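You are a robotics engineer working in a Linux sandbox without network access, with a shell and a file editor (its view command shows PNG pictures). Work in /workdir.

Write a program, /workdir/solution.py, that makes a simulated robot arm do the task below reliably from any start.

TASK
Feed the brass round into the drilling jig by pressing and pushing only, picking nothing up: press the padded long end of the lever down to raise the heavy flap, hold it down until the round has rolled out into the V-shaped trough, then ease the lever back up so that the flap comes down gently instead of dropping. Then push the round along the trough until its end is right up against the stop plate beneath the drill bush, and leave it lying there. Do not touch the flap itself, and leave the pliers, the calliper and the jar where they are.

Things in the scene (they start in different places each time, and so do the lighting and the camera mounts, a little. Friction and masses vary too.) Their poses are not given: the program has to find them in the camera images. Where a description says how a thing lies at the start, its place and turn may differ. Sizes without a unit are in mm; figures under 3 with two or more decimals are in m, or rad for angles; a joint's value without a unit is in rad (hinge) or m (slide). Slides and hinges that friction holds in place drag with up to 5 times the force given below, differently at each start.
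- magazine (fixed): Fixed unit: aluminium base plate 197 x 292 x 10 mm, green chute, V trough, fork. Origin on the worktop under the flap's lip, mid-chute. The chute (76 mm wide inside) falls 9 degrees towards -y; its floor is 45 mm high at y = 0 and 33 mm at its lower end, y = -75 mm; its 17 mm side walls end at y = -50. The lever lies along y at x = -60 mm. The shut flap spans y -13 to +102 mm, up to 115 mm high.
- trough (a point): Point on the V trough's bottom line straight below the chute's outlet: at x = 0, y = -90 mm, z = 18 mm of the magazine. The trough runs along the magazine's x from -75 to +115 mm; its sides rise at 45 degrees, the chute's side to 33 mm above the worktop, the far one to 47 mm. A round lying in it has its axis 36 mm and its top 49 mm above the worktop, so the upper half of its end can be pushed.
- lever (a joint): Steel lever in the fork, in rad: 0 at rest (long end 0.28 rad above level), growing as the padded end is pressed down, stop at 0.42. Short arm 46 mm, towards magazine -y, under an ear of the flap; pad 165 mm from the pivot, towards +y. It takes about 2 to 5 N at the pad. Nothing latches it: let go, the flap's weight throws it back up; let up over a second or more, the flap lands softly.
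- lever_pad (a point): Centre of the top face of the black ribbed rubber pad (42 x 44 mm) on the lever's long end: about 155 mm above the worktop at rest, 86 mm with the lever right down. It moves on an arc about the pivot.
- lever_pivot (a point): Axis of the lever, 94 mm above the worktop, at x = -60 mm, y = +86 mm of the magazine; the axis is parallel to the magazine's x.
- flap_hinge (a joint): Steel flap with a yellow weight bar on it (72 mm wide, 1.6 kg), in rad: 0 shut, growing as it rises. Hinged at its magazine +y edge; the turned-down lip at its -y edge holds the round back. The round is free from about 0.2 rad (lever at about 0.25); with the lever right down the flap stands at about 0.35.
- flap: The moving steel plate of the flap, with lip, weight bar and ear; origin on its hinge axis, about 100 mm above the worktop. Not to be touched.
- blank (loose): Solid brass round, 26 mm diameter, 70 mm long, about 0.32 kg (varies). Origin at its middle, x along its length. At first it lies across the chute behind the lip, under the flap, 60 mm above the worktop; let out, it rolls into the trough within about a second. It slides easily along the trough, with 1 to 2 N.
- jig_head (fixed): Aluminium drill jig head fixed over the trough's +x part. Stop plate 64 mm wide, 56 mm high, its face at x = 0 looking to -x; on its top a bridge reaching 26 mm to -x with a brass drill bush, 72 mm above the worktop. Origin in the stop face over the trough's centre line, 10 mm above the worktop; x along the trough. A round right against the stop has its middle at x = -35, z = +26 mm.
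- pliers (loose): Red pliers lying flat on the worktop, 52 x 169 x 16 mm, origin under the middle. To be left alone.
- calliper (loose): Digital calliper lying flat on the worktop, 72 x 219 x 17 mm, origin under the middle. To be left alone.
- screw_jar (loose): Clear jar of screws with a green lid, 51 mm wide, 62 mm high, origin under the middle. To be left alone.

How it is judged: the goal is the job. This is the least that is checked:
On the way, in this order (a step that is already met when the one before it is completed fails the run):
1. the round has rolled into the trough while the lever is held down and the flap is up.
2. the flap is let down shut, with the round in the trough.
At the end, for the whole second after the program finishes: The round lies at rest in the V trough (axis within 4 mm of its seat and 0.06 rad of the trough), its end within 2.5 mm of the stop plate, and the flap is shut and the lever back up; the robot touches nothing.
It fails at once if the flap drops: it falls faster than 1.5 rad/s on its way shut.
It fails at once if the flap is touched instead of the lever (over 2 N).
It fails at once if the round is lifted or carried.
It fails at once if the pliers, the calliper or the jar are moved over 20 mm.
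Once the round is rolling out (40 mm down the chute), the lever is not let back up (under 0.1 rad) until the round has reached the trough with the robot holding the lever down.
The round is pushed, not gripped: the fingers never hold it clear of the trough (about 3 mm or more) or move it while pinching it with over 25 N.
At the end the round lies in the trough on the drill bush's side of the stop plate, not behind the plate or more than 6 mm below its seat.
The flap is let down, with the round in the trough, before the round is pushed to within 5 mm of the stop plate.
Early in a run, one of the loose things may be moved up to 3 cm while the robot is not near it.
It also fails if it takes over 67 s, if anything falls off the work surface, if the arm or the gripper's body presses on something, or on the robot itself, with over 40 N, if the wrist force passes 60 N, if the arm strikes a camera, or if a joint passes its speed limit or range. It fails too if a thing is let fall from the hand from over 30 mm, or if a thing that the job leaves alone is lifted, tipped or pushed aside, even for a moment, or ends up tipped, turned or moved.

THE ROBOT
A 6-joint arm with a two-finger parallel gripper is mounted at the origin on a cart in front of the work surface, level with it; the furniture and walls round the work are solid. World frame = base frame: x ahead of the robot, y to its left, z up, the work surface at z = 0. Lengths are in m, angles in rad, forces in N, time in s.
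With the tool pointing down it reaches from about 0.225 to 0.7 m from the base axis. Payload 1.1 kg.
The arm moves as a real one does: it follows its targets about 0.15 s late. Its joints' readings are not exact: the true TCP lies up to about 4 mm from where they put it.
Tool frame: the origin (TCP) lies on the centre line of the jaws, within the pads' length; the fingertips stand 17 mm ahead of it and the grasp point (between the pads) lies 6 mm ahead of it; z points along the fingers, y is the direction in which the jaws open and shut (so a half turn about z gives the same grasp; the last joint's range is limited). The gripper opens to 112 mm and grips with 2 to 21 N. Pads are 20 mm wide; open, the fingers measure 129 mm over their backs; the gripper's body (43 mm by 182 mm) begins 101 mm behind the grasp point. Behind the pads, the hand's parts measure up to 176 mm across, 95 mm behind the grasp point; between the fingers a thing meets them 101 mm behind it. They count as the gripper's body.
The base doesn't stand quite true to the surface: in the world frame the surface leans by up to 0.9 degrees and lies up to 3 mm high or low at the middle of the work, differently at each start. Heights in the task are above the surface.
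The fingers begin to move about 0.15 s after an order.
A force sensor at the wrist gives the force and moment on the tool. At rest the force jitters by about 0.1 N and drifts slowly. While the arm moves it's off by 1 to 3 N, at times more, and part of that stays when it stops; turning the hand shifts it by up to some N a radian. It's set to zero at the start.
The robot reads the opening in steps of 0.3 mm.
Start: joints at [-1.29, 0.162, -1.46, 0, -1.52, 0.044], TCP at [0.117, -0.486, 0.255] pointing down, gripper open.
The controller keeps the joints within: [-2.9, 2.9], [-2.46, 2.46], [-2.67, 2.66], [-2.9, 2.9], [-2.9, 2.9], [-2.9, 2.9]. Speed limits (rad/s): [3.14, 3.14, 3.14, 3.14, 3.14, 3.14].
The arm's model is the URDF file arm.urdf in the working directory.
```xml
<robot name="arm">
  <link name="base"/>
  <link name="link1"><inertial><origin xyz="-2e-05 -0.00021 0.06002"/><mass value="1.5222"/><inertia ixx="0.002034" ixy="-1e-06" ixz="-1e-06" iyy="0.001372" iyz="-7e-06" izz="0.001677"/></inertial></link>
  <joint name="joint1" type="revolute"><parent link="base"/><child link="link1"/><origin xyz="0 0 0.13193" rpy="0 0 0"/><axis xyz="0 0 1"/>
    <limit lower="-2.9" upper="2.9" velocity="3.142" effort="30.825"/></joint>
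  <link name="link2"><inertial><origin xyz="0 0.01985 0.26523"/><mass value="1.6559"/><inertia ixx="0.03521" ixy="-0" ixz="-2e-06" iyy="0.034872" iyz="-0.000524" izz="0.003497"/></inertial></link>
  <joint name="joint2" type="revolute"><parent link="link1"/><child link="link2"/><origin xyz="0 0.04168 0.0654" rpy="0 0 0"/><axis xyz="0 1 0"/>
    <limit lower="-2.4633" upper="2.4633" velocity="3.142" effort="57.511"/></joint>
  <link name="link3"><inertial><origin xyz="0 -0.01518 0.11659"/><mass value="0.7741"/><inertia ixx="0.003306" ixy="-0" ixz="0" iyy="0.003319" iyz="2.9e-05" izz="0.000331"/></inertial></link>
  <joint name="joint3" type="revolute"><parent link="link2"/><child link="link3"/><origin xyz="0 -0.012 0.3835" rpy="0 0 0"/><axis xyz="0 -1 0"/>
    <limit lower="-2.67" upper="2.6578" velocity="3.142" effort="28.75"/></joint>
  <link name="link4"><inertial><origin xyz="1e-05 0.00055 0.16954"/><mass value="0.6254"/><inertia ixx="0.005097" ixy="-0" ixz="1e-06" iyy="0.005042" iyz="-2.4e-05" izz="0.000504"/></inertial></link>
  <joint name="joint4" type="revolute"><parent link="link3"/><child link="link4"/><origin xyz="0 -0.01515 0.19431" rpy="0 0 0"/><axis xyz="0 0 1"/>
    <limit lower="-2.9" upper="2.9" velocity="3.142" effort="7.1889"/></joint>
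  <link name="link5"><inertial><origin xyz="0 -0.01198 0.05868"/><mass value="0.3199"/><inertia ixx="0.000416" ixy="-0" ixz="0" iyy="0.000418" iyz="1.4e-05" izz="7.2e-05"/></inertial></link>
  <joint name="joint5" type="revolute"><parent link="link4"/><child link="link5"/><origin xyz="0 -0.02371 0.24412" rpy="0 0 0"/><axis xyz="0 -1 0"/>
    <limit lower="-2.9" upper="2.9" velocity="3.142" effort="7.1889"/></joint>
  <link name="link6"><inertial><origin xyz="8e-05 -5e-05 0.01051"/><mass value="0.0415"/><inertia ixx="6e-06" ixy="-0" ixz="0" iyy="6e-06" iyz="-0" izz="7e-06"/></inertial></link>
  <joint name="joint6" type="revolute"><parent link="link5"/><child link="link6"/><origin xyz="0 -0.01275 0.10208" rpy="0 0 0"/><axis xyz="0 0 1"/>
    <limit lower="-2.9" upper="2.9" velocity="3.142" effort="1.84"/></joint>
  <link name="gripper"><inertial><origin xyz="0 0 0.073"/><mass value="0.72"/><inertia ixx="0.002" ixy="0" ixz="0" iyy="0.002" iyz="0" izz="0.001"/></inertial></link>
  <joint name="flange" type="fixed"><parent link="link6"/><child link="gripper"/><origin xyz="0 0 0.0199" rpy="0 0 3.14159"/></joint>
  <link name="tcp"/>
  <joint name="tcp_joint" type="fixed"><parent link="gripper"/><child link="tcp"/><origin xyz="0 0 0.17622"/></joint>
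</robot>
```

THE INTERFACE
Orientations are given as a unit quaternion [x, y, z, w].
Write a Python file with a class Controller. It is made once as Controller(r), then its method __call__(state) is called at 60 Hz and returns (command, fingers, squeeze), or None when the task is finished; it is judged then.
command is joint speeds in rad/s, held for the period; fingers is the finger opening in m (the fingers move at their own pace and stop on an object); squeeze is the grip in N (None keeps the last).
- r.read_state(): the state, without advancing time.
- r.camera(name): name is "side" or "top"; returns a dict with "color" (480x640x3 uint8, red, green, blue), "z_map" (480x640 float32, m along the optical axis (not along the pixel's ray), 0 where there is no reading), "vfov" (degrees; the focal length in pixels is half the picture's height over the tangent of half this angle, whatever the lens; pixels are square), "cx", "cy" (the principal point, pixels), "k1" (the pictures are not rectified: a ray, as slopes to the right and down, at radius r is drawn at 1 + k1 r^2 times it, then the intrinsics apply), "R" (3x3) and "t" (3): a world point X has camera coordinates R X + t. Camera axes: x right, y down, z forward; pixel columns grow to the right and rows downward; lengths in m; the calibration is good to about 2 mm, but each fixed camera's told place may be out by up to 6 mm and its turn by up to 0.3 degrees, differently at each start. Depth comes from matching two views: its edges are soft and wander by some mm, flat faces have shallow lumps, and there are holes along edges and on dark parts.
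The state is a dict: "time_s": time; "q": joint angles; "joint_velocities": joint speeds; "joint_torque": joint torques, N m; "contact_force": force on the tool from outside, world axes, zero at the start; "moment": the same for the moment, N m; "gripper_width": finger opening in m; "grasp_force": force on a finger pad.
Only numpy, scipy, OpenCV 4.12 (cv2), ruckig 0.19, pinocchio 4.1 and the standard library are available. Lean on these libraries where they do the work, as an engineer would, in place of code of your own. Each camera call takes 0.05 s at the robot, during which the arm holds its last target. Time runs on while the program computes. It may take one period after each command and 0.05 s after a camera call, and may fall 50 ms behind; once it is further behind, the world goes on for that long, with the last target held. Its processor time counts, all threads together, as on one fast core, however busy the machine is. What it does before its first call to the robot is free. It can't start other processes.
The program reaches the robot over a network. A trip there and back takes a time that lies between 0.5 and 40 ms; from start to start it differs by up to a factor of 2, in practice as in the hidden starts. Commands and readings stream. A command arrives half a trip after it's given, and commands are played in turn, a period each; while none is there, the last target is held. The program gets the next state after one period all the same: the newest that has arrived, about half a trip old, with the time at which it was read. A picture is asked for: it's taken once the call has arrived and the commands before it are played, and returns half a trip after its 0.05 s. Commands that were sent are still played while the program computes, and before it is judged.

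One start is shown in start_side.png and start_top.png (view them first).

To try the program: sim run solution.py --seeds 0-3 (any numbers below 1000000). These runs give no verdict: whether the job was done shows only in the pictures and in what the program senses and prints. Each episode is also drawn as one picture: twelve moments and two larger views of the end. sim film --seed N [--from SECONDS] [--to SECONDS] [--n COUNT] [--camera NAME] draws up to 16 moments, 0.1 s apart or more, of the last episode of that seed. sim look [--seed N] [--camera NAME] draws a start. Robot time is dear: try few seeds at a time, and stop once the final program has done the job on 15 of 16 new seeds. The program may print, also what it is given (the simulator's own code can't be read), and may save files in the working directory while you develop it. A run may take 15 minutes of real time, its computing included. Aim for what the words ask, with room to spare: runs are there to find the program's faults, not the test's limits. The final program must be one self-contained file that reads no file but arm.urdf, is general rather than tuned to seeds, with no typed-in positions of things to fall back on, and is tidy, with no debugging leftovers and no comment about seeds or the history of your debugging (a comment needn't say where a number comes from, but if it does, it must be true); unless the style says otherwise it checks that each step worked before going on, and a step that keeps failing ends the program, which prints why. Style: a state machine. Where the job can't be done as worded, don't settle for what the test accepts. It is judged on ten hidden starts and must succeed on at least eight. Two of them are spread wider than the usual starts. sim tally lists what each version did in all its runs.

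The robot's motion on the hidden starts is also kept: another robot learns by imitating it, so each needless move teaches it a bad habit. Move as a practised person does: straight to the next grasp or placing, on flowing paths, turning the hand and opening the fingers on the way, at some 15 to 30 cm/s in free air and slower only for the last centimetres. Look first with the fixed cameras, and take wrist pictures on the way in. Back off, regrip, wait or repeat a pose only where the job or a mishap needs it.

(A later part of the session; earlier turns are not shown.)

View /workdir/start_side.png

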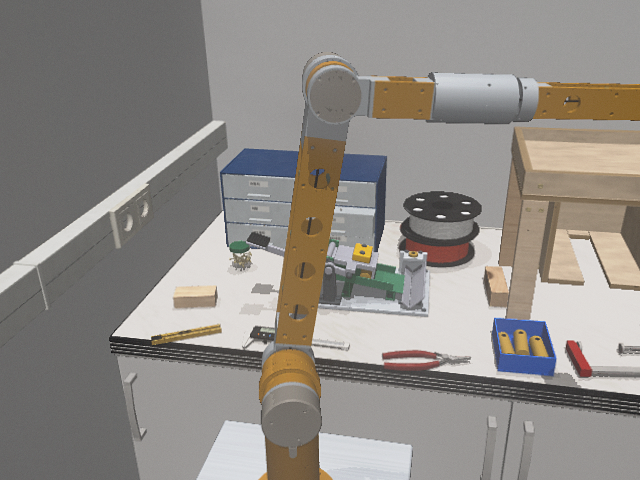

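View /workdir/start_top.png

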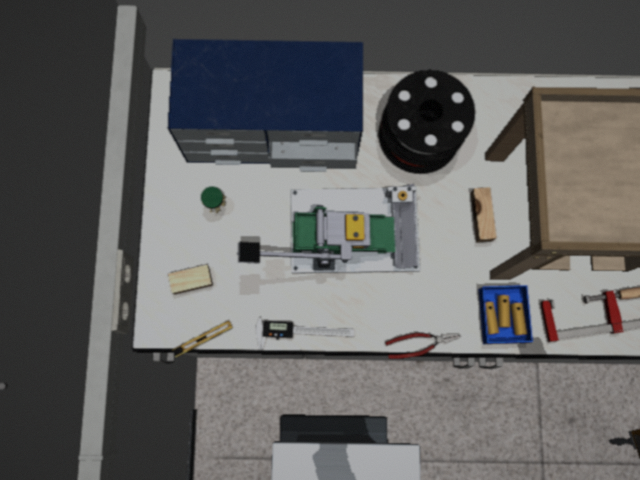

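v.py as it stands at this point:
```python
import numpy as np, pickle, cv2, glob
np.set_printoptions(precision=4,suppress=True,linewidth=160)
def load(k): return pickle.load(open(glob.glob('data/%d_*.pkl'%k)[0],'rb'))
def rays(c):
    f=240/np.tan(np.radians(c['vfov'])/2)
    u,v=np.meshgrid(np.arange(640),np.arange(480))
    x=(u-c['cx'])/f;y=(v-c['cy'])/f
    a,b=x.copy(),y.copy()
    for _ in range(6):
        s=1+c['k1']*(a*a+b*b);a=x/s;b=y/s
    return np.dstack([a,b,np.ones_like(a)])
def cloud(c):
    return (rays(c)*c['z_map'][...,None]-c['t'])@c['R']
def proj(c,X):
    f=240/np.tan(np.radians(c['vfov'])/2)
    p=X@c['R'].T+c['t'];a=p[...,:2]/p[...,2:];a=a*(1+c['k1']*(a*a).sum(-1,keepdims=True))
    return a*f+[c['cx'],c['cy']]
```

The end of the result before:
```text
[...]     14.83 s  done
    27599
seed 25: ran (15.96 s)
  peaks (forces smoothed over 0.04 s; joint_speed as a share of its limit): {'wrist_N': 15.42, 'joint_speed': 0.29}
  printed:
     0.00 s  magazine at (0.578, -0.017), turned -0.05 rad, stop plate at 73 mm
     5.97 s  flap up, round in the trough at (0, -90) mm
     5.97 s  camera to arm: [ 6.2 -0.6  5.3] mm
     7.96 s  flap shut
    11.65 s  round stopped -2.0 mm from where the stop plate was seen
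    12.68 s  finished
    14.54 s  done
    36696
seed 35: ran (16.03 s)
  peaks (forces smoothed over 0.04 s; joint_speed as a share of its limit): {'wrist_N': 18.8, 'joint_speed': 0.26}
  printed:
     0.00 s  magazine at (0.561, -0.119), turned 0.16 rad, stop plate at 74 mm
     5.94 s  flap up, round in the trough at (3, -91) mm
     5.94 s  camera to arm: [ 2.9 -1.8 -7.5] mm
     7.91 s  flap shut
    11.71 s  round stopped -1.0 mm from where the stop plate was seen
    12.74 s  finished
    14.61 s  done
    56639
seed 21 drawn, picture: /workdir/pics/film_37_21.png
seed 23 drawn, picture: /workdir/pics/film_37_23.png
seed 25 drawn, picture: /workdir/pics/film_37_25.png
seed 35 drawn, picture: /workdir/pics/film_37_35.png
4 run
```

```bash
cd /workdir; cat > u.py <<'E'
from v import *
import sys, solution as S, pinocchio as pin
rows=[]
for n,k in enumerate(sys.argv[1:]):
    D=pickle.load(open('data/d%s.pkl'%k,'rb'));F=pin.SE3(D['frame']);s=S.Scene(D['pics'][0])
    L=D['log']
    for i,(tag,t,g,h,f,dr,q) in enumerate(L):
        if tag!='after' and i>6 and i%6==0 and (n==0 or tag in('ENTER','PUSH') and i%18==0): print(tag,'%.2f'%t,(F.actInv(g)*1e3).round(1),(F.actInv(h)*1e3).round(1),'v%.0f'%(np.linalg.norm(h-L[i-4][3])/max(1e-3,t-L[i-4][1])*1e3),(f@F.rotation).round(1),(dr*1e3).round(1))
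    top=D['pics'][-2];V=S.PlanView(top,s.frame,(-.05,.13),(-.13,-.05),.036,.00025)
    c=S.PlanView(top,s.frame,(-.09,s.stop_x-.035),(-.12,-.06),.036,.0005,s.white);b=c.blob(c.yellowness(),(.03,.016),.1)
    print(k,'end to stop, mm',(s.stop_x-b[:,0].min())*1e3,'y',b[:,1].mean(),'flap',s.flap_rise(top),len(D['pics']))
    im=V.colour[::-1,::-1,::-1].astype(np.uint8);side=D['pics'][-3];u=proj(side,F.act(np.array([.05,-.09,.05]))).astype(int)
    sd=cv2.resize(side['color'][u[1]-45:u[1]+45,u[0]-20:u[0]+20,::-1],(im.shape[1],im.shape[0]),interpolation=cv2.INTER_CUBIC)
    rows.append(np.vstack([im,sd]))
cv2.imwrite('pics/a.png',np.hstack(rows))
E
python3 u.py 43391 27599 36696 56639
```

View /workdir/pics/a.png

```text
APPROACH 0.26 [-362.8 -455.4  230.5] [-365.5 -461.2  230.8] v5 [-0.3 -0.3 -0.1] [-0.  0.  0.]
APPROACH 0.36 [-358.1 -444.9  230.5] [-364.2 -459.4  232.3] v33 [-0.4 -0.4 -0.3] [0.  0.  0.1]
APPROACH 0.46 [-350.9 -429.   230.5] [-360.8 -452.4  233. ] v88 [ 0.2 -1.3 -0.8] [0.  0.  0.1]
APPROACH 0.56 [-341.2 -407.7  230.6] [-354.7 -440.   233.3] v148 [-0.  -0.7  0.2] [0.  0.  0.1]
APPROACH 0.66 [-330.  -382.8  230.7] [-346.4 -422.3  233.5] v206 [-1.4 -0.5  1.1] [0.  0.  0.1]
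APPROACH 0.76 [-318.5 -357.4  230.7] [-336.  -400.   233.8] v254 [-0.9  0.2  0.1] [0.  0.  0.1]
APPROACH 0.86 [-307.  -331.9  230.8] [-324.5 -375.2  234. ] v275 [ 0.3  0.5 -1.1] [0.  0.  0.1]
APPROACH 0.96 [-295.4 -306.4  230.8] [-313.  -349.8  234.2] v280 [0.8 0.4 0.6] [0.  0.  0.1]
APPROACH 1.06 [-283.9 -280.9  230.9] [-301.5 -324.2  234.3] v282 [ 1.1  0.2 -0.2] [0.  0.  0.1]
APPROACH 1.16 [-272.4 -255.4  230.9] [-290.3 -298.3  234.4] v283 [ 0.6  0.2 -0.8] [0.  0.  0.1]
APPROACH 1.26 [-260.9 -229.9  231. ] [-279.4 -272.2  234.4] v283 [0.  0.7 0.5] [0.  0.  0.1]
APPROACH 1.36 [-249.4 -204.4  231. ] [-268.1 -246.7  234.5] v279 [ 0.2 -0.8  0.2] [0.  0.  0.1]
APPROACH 1.46 [-237.9 -178.9  231. ] [-256.6 -221.2  234.5] v279 [ 0.6  2.2 -1. ] [0.  0.  0.1]
APPROACH 1.56 [-226.4 -153.4  230.9] [-245.2 -195.8  234.5] v279 [-1.1 -1.3  0.4] [0.  0.  0.1]
APPROACH 1.66 [-214.9 -127.9  230.9] [-233.7 -170.4  234.5] v279 [ 1.6  0.3 -0.2] [0.  0.  0.1]
APPROACH 1.76 [-203.4 -102.4  230.8] [-222.3 -144.9  234.4] v279 [0.5 0.2 0.1] [0.  0.  0.1]
APPROACH 1.86 [-191.9  -76.9  230.6] [-211.2 -119.4  234.2] v278 [ 1.7  0.4 -1.3] [0.  0.  0.1]
APPROACH 1.96 [-180.4  -51.4  230.4] [-201.9  -93.6  233. ] v274 [ 0.1 -0.8 -1.2] [0.  0.  0.1]
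APPROACH 2.06 [-169.   -25.9  230.1] [-190.5  -68.3  232.8] v277 [-0.5 -0.7  0.6] [0.  0.  0.1]
APPROACH 2.16 [-157.6   -0.4  229.7] [-179.1  -43.1  232.7] v277 [ 0.4 -0.3  0.3] [0.  0.  0.1]
APPROACH 2.26 [-146.2   25.2  229.2] [-167.7  -17.9  232.4] v277 [-0.4 -1.4  1.1] [0.  0.  0.1]
APPROACH 2.36 [-134.8   50.7  228.5] [-156.3    7.4  232.1] v277 [0.4 0.9 0.5] [0.  0.  0.1]
APPROACH 2.46 [-123.5   76.3  227.5] [-144.9   32.7  231.6] v277 [ 0.2 -0.2 -0. ] [0.  0.  0.1]
APPROACH 2.56 [-112.3  101.9  226.2] [-133.6   58.1  230.9] v279 [ 0.  -1.6  1.2] [0.  0.  0.1]
APPROACH 2.66 [-101.1  127.5  224.4] [-122.3   83.6  229.9] v279 [-0.6 -0.3 -0.5] [0.  0.  0.1]
APPROACH 2.76 [-90.2 153.1 221.9] [-111.1  109.1  228.5] v279 [-0.4  0.5 -1.7] [0.  0.  0.1]
APPROACH 2.86 [-79.6 178.5 218.1] [-100.   134.6  226.6] v280 [ 0.  -0.6 -0.5] [0.  0.  0.1]
APPROACH 2.96 [-70.5 201.6 212.6] [-89.1 160.2 223.7] v279 [-1.6 -0.4 -0.3] [0.  0.  0.1]
APPROACH 3.06 [-64.3 219.2 205.6] [-78.1 185.4 219.3] v279 [-1.   0.9 -0.8] [0.  0.  0.1]
APPROACH 3.16 [-61.2 230.3 197.8] [-70.3 208.3 213.2] v238 [ 0.7 -0.2 -0.1] [0.  0.  0.1]
APPROACH 3.26 [-60.3 235.7 191.5] [-65.7 224.4 205.8] v165 [ 1.  -0.3 -0.2] [-0.8  0.4  0.9]
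PRESS 3.36 [-60.2 238.6 186.5] [-62.2 233.3 198.3] v113 [ 1.1 -0.8 -0. ] [-1.1  0.6  1.4]
PRESS 3.46 [-60.2 241.1 181.6] [-59.9 237.7 192. ] v74 [-0.3  0.2 -0.4] [-1.1  0.6  1.4]
PRESS 3.56 [-60.2 243.4 176.6] [-57.7 240.9 188.1] v52 [ 0.5 -0.2 -0.2] [-1.1  0.6  1.4]
PRESS 3.66 [-60.2 245.5 171.6] [-56.6 243.4 183.7] v54 [ 0.1 -1.   0.1] [-1.1  0.6  1.4]
PRESS 3.76 [-60.2 247.5 166.4] [-57.1 245.1 178. ] v61 [ 0.2 -0.5  0.3] [-1.1  0.6  1.4]
PRESS 3.86 [-60.2 249.3 161.2] [-58.4 246.4 172.3] v60 [-0.4 -1.1 -0.2] [-1.1  0.6  1.4]
PRESS 3.96 [-60.2 250.9 156. ] [-58.  248.5 166.7] v59 [-0.3 -0.1  0.5] [-1.1  0.6  1.4]
PRESS 4.06 [-60.2 252.4 150.7] [-57.9 250.  162.2] v42 [-1.3 -1.9  4.9] [-1.1  0.6  1.4]
PRESS 4.16 [-60.2 253.7 145.3] [-57.8 251.3 158.4] v51 [-1.9 -2.5  4.6] [-1.1  0.6  1.4]
PRESS 4.26 [-60.2 254.8 139.9] [-57.8 253.3 152.5] v62 [-1.9 -1.6  5.2] [-1.1  0.6  1.4]
PRESS 4.36 [-60.2 255.7 134.5] [-57.8 255.1 146.4] v64 [-2.1 -1.4  5.4] [-1.1  0.6  1.4]
PRESS 4.46 [-60.2 256.4 129.1] [-57.8 256.6 140.5] v61 [-2.2 -1.9  5.6] [-1.1  0.6  1.4]
PRESS 4.56 [-60.2 257.  123.6] [-57.8 257.8 134.7] v58 [-2.5 -1.   5.3] [-1.1  0.6  1.4]
PRESS 4.66 [-60.2 257.4 118.1] [-57.9 258.9 129.2] v56 [-3.2  0.5  4.8] [-1.1  0.6  1.4]
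PRESS 4.76 [-60.2 257.6 113.6] [-57.9 259.8 123.8] v55 [-2.2 -0.3  5.3] [-1.1  0.6  1.4]
PRESS 4.86 [-60.2 257.6 111.2] [-57.9 260.4 118.6] v51 [-2.   0.4  5.1] [-1.1  0.6  1.4]
PRESS 4.96 [-60.2 257.6 109. ] [-57.9 260.8 115.2] v32 [-2.5  0.8  5.5] [-1.1  0.6  1.4]
PRESS 5.06 [-60.2 257.6 106.8] [-57.9 261.  112.8] v23 [-2.6  0.9  6. ] [-1.1  0.6  1.4]
PRESS 5.16 [-60.2 257.5 104.6] [-57.9 261.2 110.6] v22 [-2.3  0.9  5.8] [-1.1  0.6  1.4]
PRESS 5.26 [-60.2 257.5 102.4] [-57.7 261.3 108.5] v21 [-2.6  1.1  5.5] [-1.1  0.6  1.4]
PRESS 5.36 [-60.2 257.4 100.2] [-57.7 261.4 106.4] v22 [-2.1  1.   6.1] [-1.1  0.6  1.4]
PRESS 5.46 [-60.2 257.2  98. ] [-57.7 261.5 104.2] v22 [-2.4  1.6  6.3] [-1.1  0.6  1.4]
PRESS 5.56 [-60.2 257.1  95.8] [-57.7 261.6 102. ] v22 [-2.6  1.2  6. ] [-1.1  0.6  1.4]
PRESS 5.66 [-60.2 256.9  93.6] [-57.7 261.6  99.8] v22 [-2.3  1.8  6. ] [-1.1  0.6  1.4]
PRESS 5.76 [-60.2 256.6  91.4] [-57.7 261.6  97.7] v22 [-2.   1.7  5.3] [-1.1  0.6  1.4]
PRESS 5.86 [-60.2 256.4  89.2] [-57.7 261.6  95.5] v22 [-1.9  1.1  5.8] [-1.1  0.6  1.4]
PRESS 5.96 [-60.2 256.1  87.1] [-57.7 261.6  93.3] v22 [-2.7  0.9  5.9] [-1.1  0.6  1.4]
PRESS 6.06 [-60.2 255.8  84.9] [-57.7 261.5  91.1] v22 [-2.4  1.   5.5] [-1.1  0.6  1.4]
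PRESS 6.16 [-60.2 255.4  82.7] [-57.7 261.4  89. ] v22 [-2.5  1.2  5.9] [-1.1  0.6  1.4]
HOLD 6.26 [-60.2 255.1  80.9] [-57.7 261.4  88.2] v2 [-3.5  0.5 10.2] [-1.1  0.6  1.4]
HOLD 6.42 [-60.2 255.1  80.9] [-57.6 261.5  88. ] v1 [-5.4 -0.4 14. ] [-1.1  0.6  1.4]
EASE 6.58 [-60.2 255.1  81. ] [-57.6 261.5  88. ] v0 [-5.9 -0.7 14.7] [-1.1  0.6  1.4]
EASE 6.67 [-60.2 255.3  83.1] [-57.6 261.5  87.9] v0 [-5.8 -0.8 14.8] [-1.1  0.6  1.4]
EASE 6.78 [-60.2 255.6  88.2] [-57.6 261.5  87.9] v0 [-5.6 -0.5 14.5] [-1.1  0.6  1.4]
EASE 6.88 [-60.2 255.7  93.7] [-57.7 261.4  88.2] v4 [-2.   1.3  8.3] [-1.1  0.6  1.4]
EASE 6.97 [-60.2 255.6  99.2] [-57.8 261.4  88.8] v6 [-1.   1.6  2.7] [-1.1  0.6  1.4]
EASE 7.08 [-60.2 255.3 104.7] [-58.5 259.9  92. ] v46 [0.4 0.8 0.5] [-1.1  0.6  1.4]
EASE 7.17 [-60.2 254.9 110.1] [-58.5 258.8  98.7] v70 [0.4 2.2 1.8] [-1.1  0.6  1.4]
EASE 7.28 [-60.2 254.3 115.6] [-58.3 257.6 105.6] v70 [0.4 1.1 0.9] [-1.1  0.6  1.4]
EASE 7.38 [-60.2 253.5 121. ] [-58.  256.4 112.1] v65 [0.1 0.4 2.5] [-1.1  0.6  1.4]
EASE 7.47 [-60.2 252.5 126.4] [-57.7 255.2 118.1] v61 [-0.4  1.2  1.6] [-1.1  0.6  1.4]
EASE 7.58 [-60.2 251.3 131.8] [-57.6 254.1 123.9] v59 [0.2 1.4 2.4] [-1.1  0.6  1.4]
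EASE 7.67 [-60.2 250.  137.1] [-57.5 253.  129.6] v58 [0.2 1.5 2.4] [-1.1  0.6  1.4]
EASE 7.78 [-60.2 248.5 142.4] [-57.4 251.7 135.2] v56 [-0.2  0.9  2.4] [-1.1  0.6  1.4]
EASE 7.88 [-60.2 246.8 147.6] [-57.4 250.3 140.6] v56 [-0.4  1.2  2.4] [-1.1  0.6  1.4]
EASE 7.97 [-60.2 244.9 152.8] [-57.3 248.7 145.9] v55 [0.1 1.3 2.2] [-1.1  0.6  1.4]
EASE 8.07 [-60.2 242.9 157.9] [-57.3 246.9 151.2] v55 [-0.   0.5  1.5] [-1.1  0.6  1.4]
EASE 8.18 [-60.2 240.7 163. ] [-57.3 245.  156.3] v55 [0.8 1.2 2.5] [-1.1  0.6  1.4]
EASE 8.28 [-60.2 238.3 167.9] [-57.3 242.8 161.4] v55 [0.9 0.8 2. ] [-1.1  0.6  1.4]
EASE 8.38 [-60.2 235.8 172.8] [-58.7 238.3 164.5] v58 [ 1.  -0.8 -1. ] [-1.1  0.6  1.4]
EASE 8.54 [-60.2 231.9 177.6] [-57.4 233.  172.1] v52 [ 0.7 -1.4  0.5] [-0.6 -0.8  2.1]
EASE 8.64 [-60.2 223.5 183.1] [-57.9 233.3 175.2] v33 [ 0.5 -0.7 -1. ] [-0.4 -1.1  2.3]
EASE 8.74 [-60.2 208.3 188.2] [-58.4 232.8 179.9] v51 [-0.2  1.  -1.3] [-0.4 -1.1  2.3]
EASE 8.84 [-60.3 186.5 191.9] [-57.4 222.2 187.1] v138 [-0.1 -0.3 -0.2] [-0.4 -1.1  2.3]
EASE 8.94 [-60.4 159.8 193.6] [-57.  204.5 192.2] v196 [ 0.7 -0.5 -0.1] [-0.4 -1.1  2.3]
EASE 9.04 [-60.4 131.7 193.4] [-56.7 180.8 195.2] v247 [ 0.5 -0.9  0. ] [-0.4 -1.1  2.3]
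EASE 9.14 [-60.5 103.7 191.4] [-57.  153.5 196.3] v277 [-0.   1.5  0.5] [-0.4 -1.1  2.3]
EASE 9.24 [-60.6  75.9 188. ] [-58.2 125.  195.6] v286 [ 0.1  1.2 -0.5] [-0.4 -1.1  2.3]
EASE 9.34 [-60.7  48.3 182.9] [-58.3  96.7 193.2] v283 [-0.4 -0.4  1.1] [-0.4 -1.1  2.3]
EASE 9.44 [-60.7  21.1 176. ] [-58.2  68.3 189.2] v287 [ 0.7 -0.3 -0.4] [-0.4 -1.1  2.3]
EASE 9.54 [-60.8  -5.4 166.9] [-58.1  39.8 183.6] v291 [1.9 0.5 0.5] [-0.4 -1.1  2.3]
EASE 9.64 [-60.9 -30.8 154.9] [-58.1  12.  176. ] v285 [0.9 0.5 0.1] [-0.4 -1.1  2.3]
EASE 9.74 [-60.9 -54.  139.3] [-57.9 -14.2 167.6] v275 [0.1 0.2 0.6] [-0.4 -1.1  2.3]
EASE 9.84 [-61.  -72.9 119.8] [-57.8 -38.8 154.8] v278 [ 1.2 -0.9  0.2] [-0.4 -1.1  2.3]
EASE 9.94 [-61.  -84.3  99.8] [-57.7 -60.7 137.9] v275 [ 1.5 -2.1 -1.5] [-0.4 -1.1  2.3]
EASE 10.04 [-61.  -89.2  83.5] [-57.8 -76.9 118.4] v248 [ 1.1 -0.7 -1.1] [-0.4 -1.1  2.3]
EASE 10.14 [-61.  -90.6  72.5] [-58.1 -86.2  99.9] v198 [ 0.6 -2.1  0.1] [-0.1 -1.1  3. ]
EASE 10.24 [-61.  -90.9  65.9] [-58.2 -90.3  85.2] v143 [ 0.1 -1.8  0.5] [ 0.7 -1.3  4.7]
ENTER 10.34 [-61.  -90.9  60.5] [-58.4 -91.3  73.6] v113 [ 0.6 -0.4  0.1] [ 1.3 -1.6  5.6]
ENTER 10.44 [-60.9 -90.9  55. ] [-59.2 -91.1  64.5] v87 [ 0.6 -0.7 -0. ] [ 1.7 -1.7  5.8]
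ENTER 10.54 [-60.6 -90.9  49.6] [-59.8 -90.9  57.3] v70 [ 0.6 -1.1  0.1] [ 2.  -1.7  5.4]
ENTER 10.64 [-59.2 -90.9  44.3] [-60.  -90.4  51.1] v60 [ 0.1 -0.1  0.4] [ 2.2 -1.6  4.9]
ENTER 10.74 [-55.3 -90.9  40.8] [-59.5 -90.   45.7] v54 [-0.1 -0.5  0.5] [ 2.4 -1.4  4.4]
ENTER 10.84 [-49.9 -90.9  40. ] [-58.1 -89.7  40.5] v55 [ 0.1 -0.5 -0.3] [ 2.6 -1.2  4. ]
PUSH 10.94 [-44.4 -90.9  40. ] [-55.8 -89.5  37.3] v42 [-0.2 -0.6 -0.3] [ 2.5 -1.1  3.8]
PUSH 11.04 [-39.  -90.9  40. ] [-49.2 -89.7  37.7] v67 [-0.1 -0.5  0.1] [ 2.5 -1.1  3.8]
PUSH 11.14 [-33.5 -90.9  40. ] [-43.7 -89.8  38.2] v52 [-0.9 -0.5  0.4] [ 2.5 -1.1  3.8]
PUSH 11.24 [-28.1 -90.9  40. ] [-38.1 -89.8  38. ] v61 [-0.3 -0.4 -0.3] [ 2.5 -1.1  3.8]
PUSH 11.34 [-22.6 -90.9  40. ] [-32.4 -89.9  38.2] v57 [-0.4 -0.3 -0.5] [ 2.5 -1.1  3.8]
PUSH 11.44 [-17.1 -90.9  40. ] [-26.6 -89.9  38.4] v58 [-0.6 -0.6 -0.7] [ 2.5 -1.1  3.8]
PUSH 11.54 [-11.7 -90.9  40. ] [-21.  -89.9  38.6] v57 [-0.2  0.  -0.5] [ 2.5 -1.1  3.8]
PUSH 11.64 [ -6.2 -90.9  40. ] [-15.4 -90.   38.7] v55 [-0.7 -0.4 -0.5] [ 2.5 -1.1  3.8]
PUSH 11.74 [ -1.4 -90.9  40. ] [ -9.9 -90.   38.8] v55 [-0.5 -0.3 -0.2] [ 2.5 -1.1  3.8]
PUSH 11.84 [  1.2 -90.9  40. ] [ -4.6 -90.   38.8] v52 [ 0.  -0.7  0.1] [ 2.5 -1.1  3.8]
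PUSH 11.94 [  3.4 -90.9  40. ] [ -0.8 -90.   38.9] v35 [-0.5 -0.5 -0.1] [ 2.5 -1.1  3.8]
PUSH 12.04 [  5.6 -90.9  40. ] [  1.8 -90.   38.9] v24 [-0.6 -0.1  0.2] [ 2.5 -1.1  3.8]
PUSH 12.14 [  7.8 -90.9  40. ] [  4.  -90.   38.9] v22 [-0.5 -0.7  0.1] [ 2.5 -1.1  3.8]
PUSH 12.24 [ 10.  -90.9  40. ] [  5.6 -90.   38.8] v12 [-2.1 -0.4  1.1] [ 2.5 -1.1  3.8]
PUSH 12.34 [ 12.2 -90.9  40. ] [  5.6 -90.   38.3] v7 [-5.5 -0.5  2.1] [ 2.5 -1.1  3.8]
WITHDRAW 12.44 [ 11.5 -90.9  40. ] [  5.5 -90.   37.5] v7 [-7.8 -0.6  3.5] [ 2.5 -1.1  3.8]
WITHDRAW 12.54 [  7.1 -90.9  40. ] [  5.5 -90.   37.1] v3 [-7.9 -0.4  3.5] [ 2.5 -1.1  3.8]
WITHDRAW 12.64 [ -3.1 -90.9  40.7] [  5.5 -90.   37.1] v0 [-6.1 -0.6  2. ] [ 2.5 -1.1  3.8]
WITHDRAW 12.74 [-11.6 -90.9  50.7] [  5.5 -89.7  37.9] v13 [ 0.6 -0.1 -0.3] [ 2.5 -1.1  3.8]
WITHDRAW 12.84 [-12.7 -90.9  65.5] [ -3.4 -88.8  43.8] v137 [ 1.3 -0.4 -0.3] [ 2.5 -1.1  3.8]
WITHDRAW 12.94 [-12.8 -90.9  78.7] [ -9.4 -89.2  55.6] v133 [ 0.1 -0.9  1.5] [ 2.5 -1.1  3.8]
WITHDRAW 13.04 [-12.8 -90.9  87. ] [-13.3 -89.1  67.8] v128 [-0.  -0.8 -0.1] [ 2.5 -1.1  3.8]
WITHDRAW 13.14 [-12.8 -90.9  89.8] [-13.3 -89.4  79.4] v111 [ 0.3 -0.2  0.4] [ 2.5 -1.1  3.8]
WITHDRAW 13.24 [-12.8 -90.9  90. ] [-13.1 -89.7  86.1] v58 [-0.  -0.7  0.4] [ 2.5 -1.1  3.8]
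WITHDRAW 13.34 [-12.8 -90.9  90. ] [-13.3 -89.8  88.1] v15 [ 0.4 -0.3 -0.2] [ 2.5 -1.1  3.8]
43391 end to stop, mm 68.29861415976072 y -0.09059747069710052 flap -0.0007741104794352222 7
ENTER 9.85 [-62.  -91.2  58.7] [-60.5 -93.3  69.7] v101 [ 0.9 -2.4 -0.2] [ 1.  -2.5  5.9]
ENTER 10.15 [-59.2 -91.2  42.8] [-61.  -90.6  49.2] v57 [ 0.6 -1.9 -0.3] [ 1.6 -2.9  4.8]
PUSH 10.45 [-43.5 -91.2  40. ] [-54.6 -89.9  37.3] v57 [ 0.2 -1.6  0. ] [ 1.9 -2.4  3.9]
PUSH 10.75 [-26.9 -91.2  40. ] [-37.4 -90.2  38. ] v54 [-1.3 -2.   0.1] [ 1.9 -2.4  3.9]
PUSH 11.05 [-10.3 -91.2  40. ] [-19.8 -90.4  38.5] v58 [-0.9 -2.2 -0.5] [ 1.9 -2.4  3.9]
PUSH 11.35 [  2.8 -91.2  40. ] [ -3.1 -90.5  38.8] v53 [-1.  -2.3 -0.1] [ 1.9 -2.4  3.9]
PUSH 11.65 [  9.4 -91.2  40. ] [  5.6 -90.5  38.9] v22 [-0.7 -2.7 -0.3] [ 1.9 -2.4  3.9]
27599 end to stop, mm 69.41385618561718 y -0.09055433164632329 flap -0.0004564269290548012 7
ENTER 9.83 [-64.  -90.5  64.1] [-61.2 -93.6  80.9] v132 [-0.2  0.2 -0.4] [ 0.5 -0.4  6.7]
ENTER 10.13 [-63.3 -90.5  47.8] [-62.3 -90.5  55.2] v67 [-0.   0.8 -0.1] [ 2.  -1.6  6.9]
PUSH 10.43 [-51.1 -90.5  40. ] [-60.5 -88.9  39. ] v54 [-0.9  0.4 -0.3] [ 2.8 -0.8  5.5]
PUSH 10.73 [-34.4 -90.5  40. ] [-44.8 -89.4  38.1] v46 [-2.   0.   1.4] [ 2.8 -0.8  5.5]
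PUSH 11.03 [-17.8 -90.5  40. ] [-27.1 -89.6  38.6] v58 [-1.6 -0.1 -0.2] [ 2.8 -0.8  5.5]
PUSH 11.33 [ -9.1 -90.5  40. ] [-12.9 -89.6  39. ] v30 [-1.1  0.1 -0.1] [ 2.8 -0.8  5.5]
PUSH 11.63 [ -2.5 -90.5  40. ] [ -8.4 -89.6  38.7] v6 [-5.4  0.3  2.6] [ 2.8 -0.8  5.5]
36696 end to stop, mm 70.07117511178815 y -0.09029426253259921 flap 0.0006206980538931844 7
ENTER 9.86 [-61.  -91.1  60.5] [-59.1 -93.8  73.5] v122 [-1.5  0.3 -0.4] [ 3.4 -3.6  7.3]
ENTER 10.16 [-59.2 -91.1  44.3] [-60.1 -89.2  51.3] v61 [-0.3 -0.2  0.5] [ 3.3 -3.3  6.6]
PUSH 10.46 [-44.4 -91.1  40. ] [-55.4 -89.4  37.4] v43 [-1.2  0.1  0.1] [ 3.7 -1.8  5.6]
PUSH 10.76 [-28.1 -91.1  40. ] [-39.1 -92.2  38.3] v53 [-0.9  0.6 -0.1] [ 3.7 -1.8  5.6]
PUSH 11.06 [-12.7 -91.1  40. ] [-21.5 -92.   39. ] v58 [-1.   0.   0.1] [ 3.7 -1.8  5.6]
PUSH 11.36 [ -5.9 -91.1  40. ] [ -9.9 -91.3  39.2] v24 [-0.8  0.   0.5] [ 3.7 -1.8  5.6]
PUSH 11.66 [  0.7 -91.1  40. ] [ -6.  -91.5  38.6] v8 [-4.8  0.6  1.5] [ 3.7 -1.8  5.6]
56639 end to stop, mm 68.49131588358067 y -0.09083376665583356 flap 0.001919896032926291 7
```

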